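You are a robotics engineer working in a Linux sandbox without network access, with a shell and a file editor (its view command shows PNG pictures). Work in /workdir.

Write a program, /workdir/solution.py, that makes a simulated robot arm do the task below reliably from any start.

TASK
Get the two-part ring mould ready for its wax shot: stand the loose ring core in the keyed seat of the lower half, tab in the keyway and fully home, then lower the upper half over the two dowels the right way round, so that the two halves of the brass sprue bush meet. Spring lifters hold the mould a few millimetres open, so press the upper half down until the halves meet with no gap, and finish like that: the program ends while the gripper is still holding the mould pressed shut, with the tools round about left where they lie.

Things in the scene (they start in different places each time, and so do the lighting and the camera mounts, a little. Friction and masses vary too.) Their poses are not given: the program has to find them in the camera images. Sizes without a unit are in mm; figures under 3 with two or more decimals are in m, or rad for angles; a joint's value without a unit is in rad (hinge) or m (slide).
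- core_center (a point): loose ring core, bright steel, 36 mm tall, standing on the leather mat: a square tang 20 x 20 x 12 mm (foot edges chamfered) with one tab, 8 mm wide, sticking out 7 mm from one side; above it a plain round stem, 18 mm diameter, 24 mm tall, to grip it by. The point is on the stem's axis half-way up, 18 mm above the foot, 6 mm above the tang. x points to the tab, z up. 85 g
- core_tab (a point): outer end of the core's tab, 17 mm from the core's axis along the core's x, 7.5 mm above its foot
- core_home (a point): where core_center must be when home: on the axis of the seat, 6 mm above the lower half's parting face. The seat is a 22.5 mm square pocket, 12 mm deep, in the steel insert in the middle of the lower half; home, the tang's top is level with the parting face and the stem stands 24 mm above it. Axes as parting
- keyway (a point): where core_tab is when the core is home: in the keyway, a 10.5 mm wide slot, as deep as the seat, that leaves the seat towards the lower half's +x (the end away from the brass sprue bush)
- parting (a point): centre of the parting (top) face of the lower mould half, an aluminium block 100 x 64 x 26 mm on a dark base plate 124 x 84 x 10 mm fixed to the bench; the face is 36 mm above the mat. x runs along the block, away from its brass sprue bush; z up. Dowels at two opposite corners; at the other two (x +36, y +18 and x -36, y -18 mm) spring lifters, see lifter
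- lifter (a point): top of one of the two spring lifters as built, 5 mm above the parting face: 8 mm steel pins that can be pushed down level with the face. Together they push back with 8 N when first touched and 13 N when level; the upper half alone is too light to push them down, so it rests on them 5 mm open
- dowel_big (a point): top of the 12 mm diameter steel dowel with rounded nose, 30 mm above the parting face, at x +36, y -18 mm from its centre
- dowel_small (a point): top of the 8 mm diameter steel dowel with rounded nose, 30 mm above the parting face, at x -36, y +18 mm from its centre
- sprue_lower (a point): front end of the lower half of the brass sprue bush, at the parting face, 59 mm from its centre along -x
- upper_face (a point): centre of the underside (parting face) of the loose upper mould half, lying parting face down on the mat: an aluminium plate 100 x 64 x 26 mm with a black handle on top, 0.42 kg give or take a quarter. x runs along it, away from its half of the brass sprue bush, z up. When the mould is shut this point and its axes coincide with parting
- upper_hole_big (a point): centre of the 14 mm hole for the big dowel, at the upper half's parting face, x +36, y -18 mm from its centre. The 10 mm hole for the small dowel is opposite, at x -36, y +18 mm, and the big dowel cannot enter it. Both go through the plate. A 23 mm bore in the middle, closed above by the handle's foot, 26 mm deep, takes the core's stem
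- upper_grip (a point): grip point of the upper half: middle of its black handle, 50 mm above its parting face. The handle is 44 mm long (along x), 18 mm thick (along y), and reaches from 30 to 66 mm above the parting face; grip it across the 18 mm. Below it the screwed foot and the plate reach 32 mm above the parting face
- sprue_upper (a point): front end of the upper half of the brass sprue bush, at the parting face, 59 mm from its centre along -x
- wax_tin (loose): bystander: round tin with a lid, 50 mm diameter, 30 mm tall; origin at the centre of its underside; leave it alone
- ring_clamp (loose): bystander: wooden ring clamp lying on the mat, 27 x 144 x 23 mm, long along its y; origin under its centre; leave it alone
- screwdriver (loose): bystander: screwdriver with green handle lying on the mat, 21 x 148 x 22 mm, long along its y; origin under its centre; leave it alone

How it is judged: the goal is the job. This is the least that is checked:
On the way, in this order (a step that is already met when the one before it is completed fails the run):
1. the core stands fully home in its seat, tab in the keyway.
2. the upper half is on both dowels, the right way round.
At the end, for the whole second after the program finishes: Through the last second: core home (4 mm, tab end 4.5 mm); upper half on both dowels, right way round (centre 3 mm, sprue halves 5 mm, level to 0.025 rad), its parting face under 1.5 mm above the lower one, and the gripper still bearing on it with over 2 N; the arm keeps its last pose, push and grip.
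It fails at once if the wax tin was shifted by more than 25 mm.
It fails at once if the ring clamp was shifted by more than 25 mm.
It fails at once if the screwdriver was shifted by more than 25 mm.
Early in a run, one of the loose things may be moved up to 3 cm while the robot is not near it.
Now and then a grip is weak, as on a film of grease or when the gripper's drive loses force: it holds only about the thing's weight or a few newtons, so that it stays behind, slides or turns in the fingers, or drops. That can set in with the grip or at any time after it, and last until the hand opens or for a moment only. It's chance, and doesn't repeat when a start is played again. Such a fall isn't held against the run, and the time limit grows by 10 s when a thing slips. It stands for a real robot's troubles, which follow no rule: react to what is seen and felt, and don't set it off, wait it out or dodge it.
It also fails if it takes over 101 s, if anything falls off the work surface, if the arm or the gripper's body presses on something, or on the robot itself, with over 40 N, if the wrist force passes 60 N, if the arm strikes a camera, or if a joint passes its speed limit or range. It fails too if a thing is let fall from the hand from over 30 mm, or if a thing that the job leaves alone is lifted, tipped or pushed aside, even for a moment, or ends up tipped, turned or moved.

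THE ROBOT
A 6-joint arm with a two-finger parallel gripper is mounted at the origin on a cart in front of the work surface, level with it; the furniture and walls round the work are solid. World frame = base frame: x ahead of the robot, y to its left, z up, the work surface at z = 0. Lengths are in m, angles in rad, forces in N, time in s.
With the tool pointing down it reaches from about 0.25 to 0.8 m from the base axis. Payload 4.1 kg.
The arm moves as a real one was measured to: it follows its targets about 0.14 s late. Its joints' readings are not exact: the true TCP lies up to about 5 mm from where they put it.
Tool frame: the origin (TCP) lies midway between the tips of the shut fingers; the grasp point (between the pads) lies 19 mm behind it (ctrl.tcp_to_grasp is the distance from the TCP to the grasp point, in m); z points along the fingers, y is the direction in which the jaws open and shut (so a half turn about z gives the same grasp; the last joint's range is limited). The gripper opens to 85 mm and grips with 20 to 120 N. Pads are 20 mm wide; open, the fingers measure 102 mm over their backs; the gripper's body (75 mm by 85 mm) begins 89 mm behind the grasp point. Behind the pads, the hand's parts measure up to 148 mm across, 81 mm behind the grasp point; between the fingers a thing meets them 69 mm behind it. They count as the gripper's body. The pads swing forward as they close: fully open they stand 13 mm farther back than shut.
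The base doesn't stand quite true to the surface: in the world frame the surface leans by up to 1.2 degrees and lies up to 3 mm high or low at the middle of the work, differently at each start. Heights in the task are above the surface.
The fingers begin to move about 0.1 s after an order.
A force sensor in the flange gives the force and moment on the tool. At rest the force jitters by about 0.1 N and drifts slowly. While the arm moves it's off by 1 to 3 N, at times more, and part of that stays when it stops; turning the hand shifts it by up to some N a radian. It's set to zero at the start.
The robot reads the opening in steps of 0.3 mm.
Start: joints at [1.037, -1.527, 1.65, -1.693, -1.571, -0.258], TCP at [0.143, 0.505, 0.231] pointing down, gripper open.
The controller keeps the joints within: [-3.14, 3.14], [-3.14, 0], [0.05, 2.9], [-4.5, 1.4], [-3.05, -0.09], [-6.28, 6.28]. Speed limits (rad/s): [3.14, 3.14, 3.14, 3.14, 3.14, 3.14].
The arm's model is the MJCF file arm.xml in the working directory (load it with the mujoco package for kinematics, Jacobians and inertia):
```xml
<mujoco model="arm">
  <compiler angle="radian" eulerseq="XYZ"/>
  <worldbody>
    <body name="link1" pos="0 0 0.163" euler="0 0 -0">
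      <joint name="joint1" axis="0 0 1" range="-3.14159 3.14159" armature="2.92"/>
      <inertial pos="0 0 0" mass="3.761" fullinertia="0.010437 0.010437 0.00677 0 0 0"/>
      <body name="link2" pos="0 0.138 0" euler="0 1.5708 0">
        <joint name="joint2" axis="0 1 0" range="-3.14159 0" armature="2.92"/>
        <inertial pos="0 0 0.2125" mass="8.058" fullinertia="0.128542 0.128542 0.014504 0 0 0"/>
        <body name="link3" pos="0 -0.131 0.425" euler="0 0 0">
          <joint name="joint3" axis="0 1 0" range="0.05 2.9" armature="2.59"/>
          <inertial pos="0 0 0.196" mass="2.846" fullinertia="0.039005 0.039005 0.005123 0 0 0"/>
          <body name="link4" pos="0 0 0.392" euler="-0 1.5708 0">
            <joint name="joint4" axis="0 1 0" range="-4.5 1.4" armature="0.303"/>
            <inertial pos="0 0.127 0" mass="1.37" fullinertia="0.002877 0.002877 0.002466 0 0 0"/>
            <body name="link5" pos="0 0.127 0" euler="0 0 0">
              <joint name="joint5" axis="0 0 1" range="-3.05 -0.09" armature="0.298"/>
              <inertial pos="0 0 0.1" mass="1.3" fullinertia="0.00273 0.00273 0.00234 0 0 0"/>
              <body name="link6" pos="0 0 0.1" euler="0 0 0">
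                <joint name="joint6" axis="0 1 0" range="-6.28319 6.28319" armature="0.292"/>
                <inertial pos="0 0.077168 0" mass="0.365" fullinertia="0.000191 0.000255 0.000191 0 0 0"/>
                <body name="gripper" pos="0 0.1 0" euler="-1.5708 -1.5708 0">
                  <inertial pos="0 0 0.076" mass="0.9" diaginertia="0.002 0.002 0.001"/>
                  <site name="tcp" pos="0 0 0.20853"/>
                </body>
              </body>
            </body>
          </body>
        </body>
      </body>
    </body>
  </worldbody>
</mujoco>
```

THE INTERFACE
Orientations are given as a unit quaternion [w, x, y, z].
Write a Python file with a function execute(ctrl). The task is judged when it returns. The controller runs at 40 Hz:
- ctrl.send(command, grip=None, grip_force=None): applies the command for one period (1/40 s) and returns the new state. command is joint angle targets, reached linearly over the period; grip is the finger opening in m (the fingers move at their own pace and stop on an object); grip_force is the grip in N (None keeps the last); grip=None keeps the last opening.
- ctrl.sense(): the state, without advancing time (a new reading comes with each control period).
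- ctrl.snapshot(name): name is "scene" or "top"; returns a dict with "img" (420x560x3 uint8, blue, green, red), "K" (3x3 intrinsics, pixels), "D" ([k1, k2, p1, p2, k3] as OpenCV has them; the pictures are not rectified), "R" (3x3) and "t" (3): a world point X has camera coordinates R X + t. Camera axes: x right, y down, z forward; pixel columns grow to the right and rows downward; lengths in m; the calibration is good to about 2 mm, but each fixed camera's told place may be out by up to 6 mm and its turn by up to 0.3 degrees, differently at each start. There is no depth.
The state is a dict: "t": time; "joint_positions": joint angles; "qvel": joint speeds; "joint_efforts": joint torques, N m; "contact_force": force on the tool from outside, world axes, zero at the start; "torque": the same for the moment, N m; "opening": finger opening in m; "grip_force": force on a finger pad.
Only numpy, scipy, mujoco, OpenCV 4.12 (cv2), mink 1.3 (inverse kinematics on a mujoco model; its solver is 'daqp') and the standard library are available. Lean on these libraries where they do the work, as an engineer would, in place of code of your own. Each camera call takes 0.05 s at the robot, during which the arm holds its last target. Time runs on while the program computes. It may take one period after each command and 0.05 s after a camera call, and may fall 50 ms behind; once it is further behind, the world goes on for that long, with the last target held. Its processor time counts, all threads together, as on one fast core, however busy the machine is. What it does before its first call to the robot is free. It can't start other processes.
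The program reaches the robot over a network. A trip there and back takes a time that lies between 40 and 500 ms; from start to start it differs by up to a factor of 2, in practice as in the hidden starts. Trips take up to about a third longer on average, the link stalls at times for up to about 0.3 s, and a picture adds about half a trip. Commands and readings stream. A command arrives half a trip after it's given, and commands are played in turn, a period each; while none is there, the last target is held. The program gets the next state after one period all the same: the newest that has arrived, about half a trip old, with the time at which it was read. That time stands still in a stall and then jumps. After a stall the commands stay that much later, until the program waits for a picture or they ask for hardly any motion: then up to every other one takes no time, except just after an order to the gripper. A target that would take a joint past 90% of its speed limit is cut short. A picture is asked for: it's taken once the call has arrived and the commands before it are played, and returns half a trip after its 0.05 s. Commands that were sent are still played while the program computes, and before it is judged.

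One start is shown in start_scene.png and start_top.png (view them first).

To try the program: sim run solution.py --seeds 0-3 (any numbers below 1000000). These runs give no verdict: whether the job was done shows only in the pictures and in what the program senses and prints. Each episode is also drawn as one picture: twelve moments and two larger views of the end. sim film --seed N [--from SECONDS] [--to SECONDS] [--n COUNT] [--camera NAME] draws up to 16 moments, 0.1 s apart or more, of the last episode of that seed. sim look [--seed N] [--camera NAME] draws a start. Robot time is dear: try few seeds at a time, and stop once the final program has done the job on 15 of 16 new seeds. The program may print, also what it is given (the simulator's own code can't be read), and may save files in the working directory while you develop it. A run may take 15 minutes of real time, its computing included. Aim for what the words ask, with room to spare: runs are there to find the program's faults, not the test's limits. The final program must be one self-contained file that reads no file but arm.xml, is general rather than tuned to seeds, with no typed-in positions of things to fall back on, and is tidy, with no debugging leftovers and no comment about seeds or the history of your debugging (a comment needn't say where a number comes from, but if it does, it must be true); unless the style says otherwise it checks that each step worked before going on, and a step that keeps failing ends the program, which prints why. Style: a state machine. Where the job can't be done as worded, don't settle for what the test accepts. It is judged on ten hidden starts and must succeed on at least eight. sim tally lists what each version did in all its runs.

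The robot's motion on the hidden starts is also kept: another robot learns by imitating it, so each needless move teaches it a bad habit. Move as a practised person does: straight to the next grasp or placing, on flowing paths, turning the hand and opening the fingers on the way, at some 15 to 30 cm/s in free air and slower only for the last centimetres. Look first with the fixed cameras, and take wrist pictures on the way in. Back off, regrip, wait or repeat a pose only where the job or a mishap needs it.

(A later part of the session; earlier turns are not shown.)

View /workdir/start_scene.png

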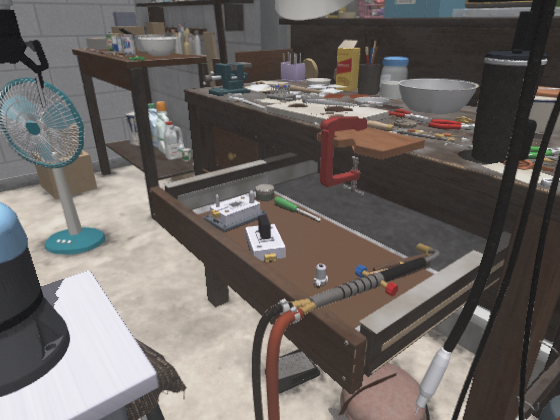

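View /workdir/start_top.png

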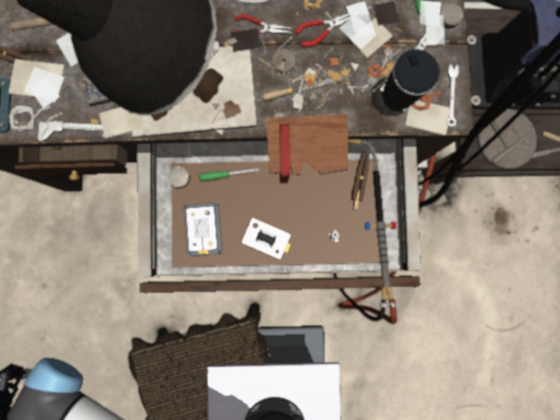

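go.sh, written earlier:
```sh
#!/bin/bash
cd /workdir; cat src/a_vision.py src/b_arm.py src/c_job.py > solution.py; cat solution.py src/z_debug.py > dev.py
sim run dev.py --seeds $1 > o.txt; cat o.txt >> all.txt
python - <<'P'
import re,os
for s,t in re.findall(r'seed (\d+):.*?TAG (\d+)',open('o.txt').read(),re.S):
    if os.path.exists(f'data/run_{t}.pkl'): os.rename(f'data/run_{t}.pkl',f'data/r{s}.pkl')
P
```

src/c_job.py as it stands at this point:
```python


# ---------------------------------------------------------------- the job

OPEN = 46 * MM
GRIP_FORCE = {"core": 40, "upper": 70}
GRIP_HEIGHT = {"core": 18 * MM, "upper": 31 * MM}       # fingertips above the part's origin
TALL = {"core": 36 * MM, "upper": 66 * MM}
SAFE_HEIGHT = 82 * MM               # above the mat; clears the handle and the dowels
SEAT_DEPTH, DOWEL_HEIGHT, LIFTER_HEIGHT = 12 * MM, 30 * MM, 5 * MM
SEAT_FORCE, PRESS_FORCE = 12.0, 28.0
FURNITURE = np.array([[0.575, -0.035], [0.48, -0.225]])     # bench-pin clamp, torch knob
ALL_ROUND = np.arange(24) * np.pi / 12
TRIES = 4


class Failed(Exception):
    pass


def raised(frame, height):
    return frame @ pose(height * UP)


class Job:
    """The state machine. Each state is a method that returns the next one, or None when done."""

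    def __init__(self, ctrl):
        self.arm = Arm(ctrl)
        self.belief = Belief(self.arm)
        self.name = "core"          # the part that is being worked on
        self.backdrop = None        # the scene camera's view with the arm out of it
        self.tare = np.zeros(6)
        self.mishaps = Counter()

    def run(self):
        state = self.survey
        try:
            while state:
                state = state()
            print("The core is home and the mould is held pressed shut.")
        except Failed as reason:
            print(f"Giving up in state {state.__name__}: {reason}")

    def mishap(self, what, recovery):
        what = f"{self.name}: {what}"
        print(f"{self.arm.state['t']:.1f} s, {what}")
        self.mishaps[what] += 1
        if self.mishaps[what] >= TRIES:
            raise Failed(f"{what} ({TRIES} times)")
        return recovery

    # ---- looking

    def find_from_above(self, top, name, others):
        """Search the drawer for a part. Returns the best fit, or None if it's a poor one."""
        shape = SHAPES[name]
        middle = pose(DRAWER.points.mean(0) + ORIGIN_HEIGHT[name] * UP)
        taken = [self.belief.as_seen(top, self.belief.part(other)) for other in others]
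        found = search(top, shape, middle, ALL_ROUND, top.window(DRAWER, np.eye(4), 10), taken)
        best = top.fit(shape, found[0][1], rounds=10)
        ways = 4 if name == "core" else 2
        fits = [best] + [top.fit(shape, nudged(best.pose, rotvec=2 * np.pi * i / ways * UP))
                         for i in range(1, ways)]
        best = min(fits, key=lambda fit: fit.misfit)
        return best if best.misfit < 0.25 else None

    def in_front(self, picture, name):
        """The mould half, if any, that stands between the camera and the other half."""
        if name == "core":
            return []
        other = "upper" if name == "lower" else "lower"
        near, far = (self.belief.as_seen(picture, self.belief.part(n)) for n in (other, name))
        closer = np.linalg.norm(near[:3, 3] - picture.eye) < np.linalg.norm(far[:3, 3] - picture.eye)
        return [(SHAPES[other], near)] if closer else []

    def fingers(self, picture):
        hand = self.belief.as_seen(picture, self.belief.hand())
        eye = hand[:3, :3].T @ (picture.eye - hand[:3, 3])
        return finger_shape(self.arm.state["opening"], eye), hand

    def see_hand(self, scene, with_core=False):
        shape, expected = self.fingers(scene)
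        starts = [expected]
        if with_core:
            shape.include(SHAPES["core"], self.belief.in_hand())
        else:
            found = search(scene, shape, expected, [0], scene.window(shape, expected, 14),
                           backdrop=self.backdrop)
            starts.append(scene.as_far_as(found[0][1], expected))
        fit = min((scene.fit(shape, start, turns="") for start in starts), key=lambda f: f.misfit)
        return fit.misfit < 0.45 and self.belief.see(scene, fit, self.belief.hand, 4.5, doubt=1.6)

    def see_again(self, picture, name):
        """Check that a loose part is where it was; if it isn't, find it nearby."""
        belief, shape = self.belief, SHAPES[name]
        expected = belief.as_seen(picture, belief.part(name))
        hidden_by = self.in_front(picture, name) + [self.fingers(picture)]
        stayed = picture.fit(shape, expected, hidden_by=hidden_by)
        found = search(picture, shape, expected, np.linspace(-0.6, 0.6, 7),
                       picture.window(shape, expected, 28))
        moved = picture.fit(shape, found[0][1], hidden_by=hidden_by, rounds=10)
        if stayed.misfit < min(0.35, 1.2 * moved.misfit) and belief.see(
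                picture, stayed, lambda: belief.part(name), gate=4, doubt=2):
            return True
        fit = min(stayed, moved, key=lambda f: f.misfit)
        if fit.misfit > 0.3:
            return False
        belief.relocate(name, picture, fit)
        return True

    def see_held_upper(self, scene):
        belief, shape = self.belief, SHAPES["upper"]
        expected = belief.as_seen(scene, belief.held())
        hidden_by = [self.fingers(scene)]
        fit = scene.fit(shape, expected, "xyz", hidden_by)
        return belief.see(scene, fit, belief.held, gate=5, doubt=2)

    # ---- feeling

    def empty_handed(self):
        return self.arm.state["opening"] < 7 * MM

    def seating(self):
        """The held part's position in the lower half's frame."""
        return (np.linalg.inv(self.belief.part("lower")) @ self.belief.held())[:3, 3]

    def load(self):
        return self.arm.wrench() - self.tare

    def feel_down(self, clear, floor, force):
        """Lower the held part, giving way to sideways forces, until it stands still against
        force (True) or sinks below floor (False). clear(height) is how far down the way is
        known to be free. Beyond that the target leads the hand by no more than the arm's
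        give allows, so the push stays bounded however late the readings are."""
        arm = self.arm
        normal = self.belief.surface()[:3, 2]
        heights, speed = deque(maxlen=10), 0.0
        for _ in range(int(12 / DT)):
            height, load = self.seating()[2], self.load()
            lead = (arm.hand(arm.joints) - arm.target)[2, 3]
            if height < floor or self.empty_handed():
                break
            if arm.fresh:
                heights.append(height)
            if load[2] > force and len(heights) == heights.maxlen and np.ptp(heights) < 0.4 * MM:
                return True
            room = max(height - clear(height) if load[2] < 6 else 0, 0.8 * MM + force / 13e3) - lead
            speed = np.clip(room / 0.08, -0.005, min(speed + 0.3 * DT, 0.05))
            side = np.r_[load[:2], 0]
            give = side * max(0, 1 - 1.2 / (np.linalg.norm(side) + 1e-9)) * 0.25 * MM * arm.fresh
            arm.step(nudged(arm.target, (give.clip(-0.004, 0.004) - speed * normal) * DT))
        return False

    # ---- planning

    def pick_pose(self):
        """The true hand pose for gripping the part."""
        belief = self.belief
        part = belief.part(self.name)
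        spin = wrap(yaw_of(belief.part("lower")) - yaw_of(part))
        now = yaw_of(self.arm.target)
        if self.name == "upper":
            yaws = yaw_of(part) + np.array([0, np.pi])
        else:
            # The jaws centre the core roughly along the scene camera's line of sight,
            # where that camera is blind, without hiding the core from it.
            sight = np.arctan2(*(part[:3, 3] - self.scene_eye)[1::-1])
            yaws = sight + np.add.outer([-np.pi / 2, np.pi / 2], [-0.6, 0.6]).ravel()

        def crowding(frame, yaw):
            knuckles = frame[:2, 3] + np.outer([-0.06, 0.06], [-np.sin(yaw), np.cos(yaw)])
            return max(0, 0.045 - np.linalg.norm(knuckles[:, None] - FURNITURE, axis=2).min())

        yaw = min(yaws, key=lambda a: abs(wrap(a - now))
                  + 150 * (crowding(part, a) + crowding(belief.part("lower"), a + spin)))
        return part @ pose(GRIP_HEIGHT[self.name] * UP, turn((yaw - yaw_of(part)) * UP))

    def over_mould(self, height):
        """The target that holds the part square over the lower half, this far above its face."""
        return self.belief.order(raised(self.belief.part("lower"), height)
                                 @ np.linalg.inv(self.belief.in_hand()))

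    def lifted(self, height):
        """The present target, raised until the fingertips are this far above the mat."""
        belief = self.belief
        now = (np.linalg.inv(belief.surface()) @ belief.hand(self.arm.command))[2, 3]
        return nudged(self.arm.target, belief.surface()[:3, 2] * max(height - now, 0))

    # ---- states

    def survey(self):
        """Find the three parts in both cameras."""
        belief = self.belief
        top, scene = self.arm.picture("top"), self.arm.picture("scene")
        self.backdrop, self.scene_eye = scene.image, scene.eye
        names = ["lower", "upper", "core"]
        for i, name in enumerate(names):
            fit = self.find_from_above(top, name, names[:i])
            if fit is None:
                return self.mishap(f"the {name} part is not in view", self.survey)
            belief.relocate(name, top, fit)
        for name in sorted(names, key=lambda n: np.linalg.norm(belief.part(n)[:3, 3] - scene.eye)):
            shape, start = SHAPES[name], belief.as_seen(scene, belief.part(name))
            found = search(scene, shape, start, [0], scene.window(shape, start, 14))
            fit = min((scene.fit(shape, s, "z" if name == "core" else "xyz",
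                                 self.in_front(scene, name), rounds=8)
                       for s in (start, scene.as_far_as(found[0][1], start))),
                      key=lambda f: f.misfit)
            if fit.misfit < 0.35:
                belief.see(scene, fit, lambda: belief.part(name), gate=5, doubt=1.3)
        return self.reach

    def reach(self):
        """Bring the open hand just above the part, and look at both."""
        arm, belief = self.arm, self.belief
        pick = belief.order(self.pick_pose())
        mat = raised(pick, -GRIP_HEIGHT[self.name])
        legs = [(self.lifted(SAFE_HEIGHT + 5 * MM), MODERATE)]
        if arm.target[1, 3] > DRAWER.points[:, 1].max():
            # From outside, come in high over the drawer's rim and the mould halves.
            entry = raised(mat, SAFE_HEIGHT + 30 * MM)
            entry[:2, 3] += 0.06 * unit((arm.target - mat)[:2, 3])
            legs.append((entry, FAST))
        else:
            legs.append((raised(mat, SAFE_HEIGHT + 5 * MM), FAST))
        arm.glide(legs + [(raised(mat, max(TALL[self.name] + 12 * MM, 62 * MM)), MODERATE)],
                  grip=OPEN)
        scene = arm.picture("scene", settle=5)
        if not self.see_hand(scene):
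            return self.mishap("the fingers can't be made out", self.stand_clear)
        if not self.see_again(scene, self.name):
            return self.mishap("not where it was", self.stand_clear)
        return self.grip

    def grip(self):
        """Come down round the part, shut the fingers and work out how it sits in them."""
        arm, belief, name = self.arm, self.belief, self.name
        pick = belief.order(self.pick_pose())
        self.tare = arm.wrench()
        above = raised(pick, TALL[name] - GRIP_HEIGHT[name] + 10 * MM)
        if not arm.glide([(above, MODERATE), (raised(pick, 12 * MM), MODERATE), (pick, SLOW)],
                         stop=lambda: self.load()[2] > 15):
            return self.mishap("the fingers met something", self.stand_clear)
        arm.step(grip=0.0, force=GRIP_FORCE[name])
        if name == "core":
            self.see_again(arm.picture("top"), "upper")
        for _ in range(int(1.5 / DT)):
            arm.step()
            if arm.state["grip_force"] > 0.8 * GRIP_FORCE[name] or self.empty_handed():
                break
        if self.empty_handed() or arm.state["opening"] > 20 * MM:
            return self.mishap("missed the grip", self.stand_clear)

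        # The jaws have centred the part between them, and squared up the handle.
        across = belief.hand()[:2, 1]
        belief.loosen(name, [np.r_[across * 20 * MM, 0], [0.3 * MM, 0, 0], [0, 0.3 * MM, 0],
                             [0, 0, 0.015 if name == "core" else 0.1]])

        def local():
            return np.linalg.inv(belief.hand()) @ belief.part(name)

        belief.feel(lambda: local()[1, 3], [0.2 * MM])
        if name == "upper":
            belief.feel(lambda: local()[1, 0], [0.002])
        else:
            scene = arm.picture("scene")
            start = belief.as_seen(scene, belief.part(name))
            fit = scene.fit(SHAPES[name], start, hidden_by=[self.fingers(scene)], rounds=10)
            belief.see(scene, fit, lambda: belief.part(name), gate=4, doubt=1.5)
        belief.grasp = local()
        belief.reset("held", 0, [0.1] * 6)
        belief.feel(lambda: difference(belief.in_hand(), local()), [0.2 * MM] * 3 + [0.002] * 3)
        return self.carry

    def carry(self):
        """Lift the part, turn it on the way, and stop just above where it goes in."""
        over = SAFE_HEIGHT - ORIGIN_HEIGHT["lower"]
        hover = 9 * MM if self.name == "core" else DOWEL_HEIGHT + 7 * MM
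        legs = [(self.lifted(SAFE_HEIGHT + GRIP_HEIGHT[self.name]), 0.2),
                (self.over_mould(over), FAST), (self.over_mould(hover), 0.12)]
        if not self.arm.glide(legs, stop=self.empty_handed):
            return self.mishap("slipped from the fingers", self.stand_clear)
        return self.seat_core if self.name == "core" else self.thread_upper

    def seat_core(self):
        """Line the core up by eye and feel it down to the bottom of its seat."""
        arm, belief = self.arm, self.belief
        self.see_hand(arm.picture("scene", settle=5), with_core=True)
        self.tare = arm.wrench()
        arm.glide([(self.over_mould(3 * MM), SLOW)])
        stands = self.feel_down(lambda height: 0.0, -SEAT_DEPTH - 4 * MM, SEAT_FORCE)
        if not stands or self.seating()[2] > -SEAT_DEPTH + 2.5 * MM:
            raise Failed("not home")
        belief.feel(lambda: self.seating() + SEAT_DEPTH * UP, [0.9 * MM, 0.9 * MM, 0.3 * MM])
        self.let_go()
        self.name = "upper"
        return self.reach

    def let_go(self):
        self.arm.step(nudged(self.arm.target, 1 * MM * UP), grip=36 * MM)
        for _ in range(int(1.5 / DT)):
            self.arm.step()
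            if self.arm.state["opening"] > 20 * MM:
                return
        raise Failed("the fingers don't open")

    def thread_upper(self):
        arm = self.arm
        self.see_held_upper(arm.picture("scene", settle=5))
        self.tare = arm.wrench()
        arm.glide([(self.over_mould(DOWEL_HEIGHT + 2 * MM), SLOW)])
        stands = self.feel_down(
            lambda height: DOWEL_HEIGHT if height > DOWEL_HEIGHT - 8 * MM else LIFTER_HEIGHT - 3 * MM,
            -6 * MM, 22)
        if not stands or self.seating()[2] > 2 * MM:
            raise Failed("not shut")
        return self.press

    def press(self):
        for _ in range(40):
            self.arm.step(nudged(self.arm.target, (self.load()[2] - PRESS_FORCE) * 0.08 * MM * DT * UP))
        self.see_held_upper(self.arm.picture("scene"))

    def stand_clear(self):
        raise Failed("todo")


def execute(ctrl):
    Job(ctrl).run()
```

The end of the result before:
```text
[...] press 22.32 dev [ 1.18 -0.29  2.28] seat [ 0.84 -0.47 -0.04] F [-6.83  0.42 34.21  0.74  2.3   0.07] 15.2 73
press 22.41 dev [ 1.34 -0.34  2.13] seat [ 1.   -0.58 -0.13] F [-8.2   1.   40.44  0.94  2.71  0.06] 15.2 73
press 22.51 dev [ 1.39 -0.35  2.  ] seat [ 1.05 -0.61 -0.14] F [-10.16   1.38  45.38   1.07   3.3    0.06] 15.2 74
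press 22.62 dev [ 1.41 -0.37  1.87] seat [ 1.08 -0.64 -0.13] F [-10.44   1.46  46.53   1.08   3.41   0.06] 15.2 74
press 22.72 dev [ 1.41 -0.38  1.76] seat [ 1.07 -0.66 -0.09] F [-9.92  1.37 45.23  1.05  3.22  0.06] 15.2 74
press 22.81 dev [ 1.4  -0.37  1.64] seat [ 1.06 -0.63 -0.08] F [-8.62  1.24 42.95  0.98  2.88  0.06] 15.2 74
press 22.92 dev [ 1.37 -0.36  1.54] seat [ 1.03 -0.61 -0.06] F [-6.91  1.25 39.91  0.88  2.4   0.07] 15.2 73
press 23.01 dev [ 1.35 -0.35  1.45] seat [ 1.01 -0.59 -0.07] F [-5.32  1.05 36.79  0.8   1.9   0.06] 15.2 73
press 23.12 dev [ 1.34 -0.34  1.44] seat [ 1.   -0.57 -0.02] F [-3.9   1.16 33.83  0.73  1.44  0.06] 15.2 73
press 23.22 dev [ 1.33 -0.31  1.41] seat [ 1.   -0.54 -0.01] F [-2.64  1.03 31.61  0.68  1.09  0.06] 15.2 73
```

```bash
cd /workdir; python - <<'E'
s=open('src/c_job.py').read()
s=s.replace("0.8 * MM + force / 13e3) - lead","LEAD) - lead")
s=s.replace('''min(speed + 0.3 * DT, 0.05))
''','''min(speed + 0.3 * DT, 0.05))
            if load[2] > 6:
                speed = min(speed, (force + 3 - load[2]) * 0.3 * MM)
''').replace("SEAT_FORCE, PRESS","LEAD = 1.8 * MM                     # the arm gives about 1 mm to 20 N\nSEAT_FORCE, PRESS")
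open('src/c_job.py','w').write(s)
E
./go.sh 2-9; grep -v -e relocate -e drawn -e TAG o.txt
```

```text
seed 2: ran (9.28 s, 0.54 s of it while the program computed)
  peaks (forces smoothed over 0.04 s; joint_speed as a share of its limit): {'wrist_N': 5.12, 'joint_speed': 0.32}
  printed:
    0.00 survey core open 85.5 gf 0
       see survey scene [-7.98  1.69 -1.26] mis 0.09 
       see survey scene [-0.2  -2.64  1.17 -1.44 -0.23] mis 0.14 
       see survey scene [0.35 0.85 0.38 0.6  0.22] mis 0.17 
    0.69 reach core open 85.5 gf 0
       see see_hand scene [0.42 0.18] mis 0.14 
       see see_again scene [-0.09 -0.08  2.37] mis 0.08 
    5.00 grip core open 46.0 gf 0
       see grip scene [ 0.43 -0.73  5.22] mis 0.13 
    6.86 carry core open 17.6 gf 2
    7.7 s, core: slipped from the fingers
    7.71 stand_clear core open 0.0 gf 0
    FAILED todo
    surface [ 0.42  0.94 -0.75] hand err [ 0.14  0.21 -0.29  0.26  0.14  0.18]
seed 3: ran (27.28 s, 0.72 s of it while the program computed)
  peaks (forces smoothed over 0.04 s; joint_speed as a share of its limit): {'wrist_N': 31.12, 'joint_speed': 0.67}
  printed:
    0.00 survey core open 85.5 gf 0
       see survey scene [-5.37 -0.15  0.6 ] mis 0.09 
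       see survey scene [ 1.17 -0.    0.23 -0.94  0.51] mis 0.19 
       see survey scene [ 0.51 -0.45  1.29 -1.7  -0.57] mis 0.16 REJECTED
    0.67 reach core open 85.5 gf 0
       see see_hand scene [1.65 0.13] mis 0.14 
       see see_again scene [ 0.07 -0.07  0.62] mis 0.09 
    4.99 grip core open 46.0 gf 0
       see see_again top [-0.07 -0.34 -0.07] mis 0.08 
       see grip scene [-1.46  0.9   2.38] mis 0.12 
    6.87 carry core open 14.2 gf 41
    8.49 seat_core core open 14.2 gf 41
       see see_hand scene [ 0.74 -0.28] mis 0.28 
       FEEL True [  0.54  -0.21 -11.92] load [-3.69  0.42 13.63  0.15  0.94  0.01] maxside 3.7 4.0s
    13.88 reach upper open 22.8 gf 0
       see see_hand scene [0.14 0.7 ] mis 0.18 
       see see_again scene [-0.01  0.25 -1.37] mis 0.32 
    15.68 grip upper open 46.0 gf 0
    17.09 carry upper open 14.9 gf 71
    18.83 thread_upper upper open 14.9 gf 69
       see see_held_upper scene [ 0.62 -0.15 -2.34  0.93  0.79] mis 0.28 
       FEEL True [ 0.7   0.35 -0.01] load [-6.21  3.26 22.34  0.73  1.35 -0.05] maxside 7.0 4.6s
    24.41 press upper open 14.9 gf 72
       see see_held_upper scene [ 0.25  0.65 -1.03  0.8   1.33] mis 0.21 
    DONE [ 0.74  0.17 -0.19] [-7.31  3.72 29.24  0.85  1.69 -0.07]
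    surface [-0.87  0.34 -0.5 ] hand err [ 0.76 -1.37  1.2  -3.58 -2.16  0.48]
seed 4: ran (24.72 s, 0.79 s of it while the program computed)
  peaks (forces smoothed over 0.04 s; joint_speed as a share of its limit): {'wrist_N': 24.46, 'joint_speed': 0.35}
  printed:
    0.00 survey core open 85.5 gf 0
       see survey scene [ 2.36 -6.94 -0.4 ] mis 0.09 
       see survey scene [-1.19  0.16  0.38  0.08  0.18] mis 0.11 
       see survey scene [-1.67  0.41  0.85  0.35  0.75] mis 0.14 
    0.42 reach core open 85.5 gf 0
       see see_hand scene [-0.42  2.08] mis 0.16 
       see see_again scene [ 0.32 -0.38 -0.55] mis 0.09 
    4.71 grip core open 46.0 gf 0
       see see_again top [-0.04  0.12  0.1 ] mis 0.08 
       see grip scene [ 0.66 -0.79  3.03] mis 0.12 
    6.26 carry core open 14.5 gf 42
    8.38 seat_core core open 14.5 gf 41
       see see_hand scene [ 0.81 -0.91] mis 0.24 
       FEEL True [  0.54   0.23 -13.35] load [-1.98  0.14 14.27 -0.08  0.79  0.  ] maxside 2.0 3.4s
    12.94 reach upper open 20.4 gf 0
       see see_hand scene [0.05 0.13] mis 0.19 
       see see_again scene [-0.02 -0.02 -0.08] mis 0.24 
    14.66 grip upper open 46.0 gf 0
    15.95 carry upper open 15.2 gf 80
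    17.45 thread_upper upper open 15.2 gf 76
       see see_held_upper scene [ 0.   -1.22  1.68  0.24 -0.8 ] mis 0.31 
       FEEL True [ 0.53 -0.03  0.21] load [-2.79 -1.88 22.24 -0.35  1.28 -0.  ] maxside 3.5 3.7s
    22.03 press upper open 15.2 gf 81
       see see_held_upper scene [-0.56 -0.3   1.8   0.45  0.26] mis 0.35 
    DONE [ 0.69  0.04 -0.02] [-3.65 -2.46 28.13 -0.4   1.73  0.03]
    surface [ 1.92 -0.23  0.13] hand err [-0.65 -1.09 -1.37 -0.87  2.73 -1.78]
seed 5: ran (25.12 s, 0.74 s of it while the program computed)
  peaks (forces smoothed over 0.04 s; joint_speed as a share of its limit): {'wrist_N': 31.81, 'joint_speed': 0.66}
  printed:
    0.00 survey core open 85.5 gf 0
       see survey scene [ 1.86 -0.46  1.68] mis 0.08 
       see survey scene [-0.56 -1.61  1.19  0.07  0.5 ] mis 0.19 
       see survey scene [-0.98  0.04 -0.12 -0.83 -0.65] mis 0.14 
    0.47 reach core open 85.5 gf 0
       see see_hand scene [2.58 1.01] mis 0.16 
    4.69 grip core open 46.0 gf 0
       see see_again top [-0.2  -0.22  0.33] mis 0.09 
       see grip scene [-1.    1.22 -0.03] mis 0.14 
    6.42 carry core open 14.2 gf 41
    8.06 seat_core core open 14.2 gf 41
       see see_hand scene [1.14 0.18] mis 0.27 
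       FEEL True [  0.69  -0.11 -11.84] load [-3.07  0.5  15.75  0.2   0.93  0.02] maxside 3.1 3.2s
    12.51 reach upper open 22.8 gf 0
       see see_hand scene [ 0.37 -0.05] mis 0.31 
       see see_again scene [-0.09  0.2  -0.19] mis 0.32 
    14.28 grip upper open 46.0 gf 0
    15.64 carry upper open 15.2 gf 75
    17.52 thread_upper upper open 14.9 gf 69
       see see_held_upper scene [ 0.48  0.05 -0.64 -0.04 -0.49] mis 0.34 
       FEEL True [ 0.66 -0.08 -0.1 ] load [-3.83  1.33 22.49  0.42  1.44  0.03] maxside 4.1 4.0s
    22.37 press upper open 15.2 gf 73
       see see_held_upper scene [ 0.21  0.29 -0.16  0.15 -0.64] mis 0.30 
    DONE [ 1.14 -0.19 -0.21] [-3.51  1.   28.6   0.41  1.33  0.02]
    surface [-0.21  0.94 -0.12] hand err [ 0.18 -1.57  0.22 -1.81 -0.23 -2.34]
seed 6: ran (8.87 s, 0.63 s of it while the program computed)
  peaks (forces smoothed over 0.04 s; joint_speed as a share of its limit): {'wrist_N': 9.74, 'joint_speed': 0.32}
  printed:
    0.00 survey core open 85.5 gf 0
       see survey scene [-3.31 -9.84  0.12] mis 0.09 
       see survey scene [-0.72 -0.86  1.62  0.65  0.42] mis 0.11 
       see survey scene [ 0.15  0.22  1.17 -0.43 -0.08] mis 0.15 
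    0.52 reach core open 85.5 gf 0
       see see_hand scene [ 4.13 -1.02] mis 0.16 
       see see_again scene [-0.04 -0.47 -1.61] mis 0.08 
    4.83 grip core open 46.0 gf 0
       see see_again top [-0.31  0.09 -0.04] mis 0.09 
       see grip scene [ 3.77 -2.99 -0.17] mis 0.15 
    6.53 carry core open 18.0 gf 4
    7.4 s, core: slipped from the fingers
    7.36 stand_clear core open 0.0 gf 0
    FAILED todo
    surface [3.49 0.63 0.59] hand err [ 1.    0.53 -0.98  0.73 -0.11  0.62]
seed 7: ran (25.68 s, 0.74 s of it while the program computed)
  peaks (forces smoothed over 0.04 s; joint_speed as a share of its limit): {'wrist_N': 29.76, 'joint_speed': 0.41}
  printed:
    0.00 survey core open 85.5 gf 0
       see survey scene [-3.89  1.38 -0.02] mis 0.10 
       see survey scene [ 0.55 -2.62  1.48 -0.49 -0.2 ] mis 0.17 
       see survey scene [ 0.63 -0.31 -0.45 -0.98 -0.53] mis 0.14 
    0.45 reach core open 85.5 gf 0
       see see_hand scene [0.48 1.27] mis 0.13 
       see see_again scene [-0.03 -0.98  1.21] mis 0.12 
    4.72 grip core open 46.0 gf 0
       see grip scene [ 0.91 -1.35 -0.09] mis 0.16 
    6.34 carry core open 14.5 gf 42
    8.20 seat_core core open 14.5 gf 41
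       see see_hand scene [ 0.47 -0.13] mis 0.24 
       FEEL True [  0.56   0.   -12.45] load [-1.42  1.72 12.52  0.16  0.48 -0.01] maxside 2.2 3.7s
    13.14 reach upper open 22.8 gf 0
       see see_hand scene [ 0.89 -0.23] mis 0.31 
       see see_again scene [ 0.23  0.1  -0.29] mis 0.34 
    15.20 grip upper open 46.0 gf 0
    16.53 carry upper open 15.9 gf 58
    18.31 thread_upper upper open 15.2 gf 69
       see see_held_upper scene [-1.01 -1.76  3.24 -1.33 -0.3 ] mis 0.42 
       FEEL True [ 0.88 -0.06  0.54] load [-3.19 -0.04 22.77  0.31  1.19  0.05] maxside 3.2 3.8s
    22.97 press upper open 15.2 gf 72
       see see_held_upper scene [ 0.19  0.57  0.65 -0.16 -1.13] mis 0.42 
    DONE [ 1.21 -0.15  0.29] [-4.47 -0.39 28.6   0.42  1.56  0.07]
    surface [ 0.88  0.98 -0.41] hand err [ 0.07 -0.46 -0.75  0.36  0.42 -2.19]
seed 8: ran (24.79 s, 0.66 s of it while the program computed)
  peaks (forces smoothed over 0.04 s; joint_speed as a share of its limit): {'wrist_N': 26.41, 'joint_speed': 0.62}
  printed:
    0.00 survey core open 85.5 gf 0
       see survey scene [ 1.63 -5.81  0.25] mis 0.10 
       see survey scene [-0.22  0.4   0.32 -0.45 -0.05] mis 0.10 
       see survey scene [ 0.42  0.43  0.59  0.35 -0.04] mis 0.16 
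    0.61 reach core open 85.5 gf 0
       see see_hand scene [ 3.67 -0.93] mis 0.15 
    5.02 grip core open 46.0 gf 0
       see see_again top [-0.01 -0.09 -0.06] mis 0.09 
       see grip scene [ 0.32 -0.92  4.9 ] mis 0.16 
    6.80 carry core open 14.5 gf 42
    9.16 seat_core core open 14.5 gf 41
       see see_hand scene [ 1.7  -0.24] mis 0.30 
       FEEL True [  0.69  -0.01 -11.84] load [-1.32  0.27 12.64  0.14  0.61 -0.  ] maxside 1.5 4.0s
    14.50 reach upper open 22.8 gf 0
       see see_hand scene [-0.24  0.24] mis 0.26 
       see see_again scene [-0.11 -0.24 -0.07] mis 0.16 
    16.40 grip upper open 46.0 gf 0
    17.77 carry upper open 15.2 gf 72
    20.10 thread_upper upper open 15.2 gf 69
       see see_held_upper scene [ 0.97 -0.87  0.22 -1.79  0.63] mis 0.29 
       FEEL True [-0.2   0.5  23.61] load [-13.56   1.53  25.02   0.06   3.56  -0.11] maxside 13.6 2.2s
    FAILED not shut
    surface [ 1.02 -0.09 -0.  ] hand err [ 1.5  -0.96  0.53 -1.33 -3.03 -1.24]
seed 9: ran (29.01 s, 0.76 s of it while the program computed)
  peaks (forces smoothed over 0.04 s; joint_speed as a share of its limit): {'wrist_N': 29.47, 'joint_speed': 0.49}
  printed:
    0.00 survey core open 85.5 gf 0
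       see survey scene [-7.36 -1.8   1.18] mis 0.10 
       see survey scene [-1.57 -0.38  0.31  0.17 -0.19] mis 0.15 
       see survey scene [-1.36 -0.32  1.02 -0.35  0.64] mis 0.16 
    0.67 reach core open 85.5 gf 0
       see see_hand scene [ 2.57 -1.24] mis 0.15 
    5.03 grip core open 46.0 gf 0
       see see_again top [ 0.05 -0.04 -0.06] mis 0.12 
       see grip scene [ 1.97 -1.24  3.66] mis 0.16 
    6.97 carry core open 14.5 gf 42
    9.85 seat_core core open 14.5 gf 41
       see see_hand scene [ 0.5  -1.88] mis 0.18 
       FEEL True [  0.45  -0.19 -13.21] load [-2.29  0.39 12.86  0.16  0.84 -0.  ] maxside 2.3 4.4s
    15.70 reach upper open 24.2 gf 0
       see see_hand scene [ 0.65 -0.05] mis 0.20 
       see see_again scene [ 0.06  0.12 -0.49] mis 0.22 
    17.50 grip upper open 46.0 gf 0
    18.93 carry upper open 14.9 gf 72
    20.73 thread_upper upper open 14.9 gf 69
       see see_held_upper scene [-0.52 -0.63  1.98  0.05  0.24] mis 0.36 
       FEEL True [ 0.58 -0.09  0.35] load [-1.91  1.24 22.12  0.58  1.1   0.02] maxside 3.0 4.3s
    26.13 press upper open 14.9 gf 72
       see see_held_upper scene [-0.62  0.17  0.52  0.56  0.32] mis 0.33 
    DONE [ 0.5  -0.01  0.16] [-4.27  1.94 30.41  0.71  2.    0.03]
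    surface [ 0.17 -0.33  0.29] hand err [ 0.77 -1.18  0.26 -0.47 -1.18 -2.04]
8 run
```

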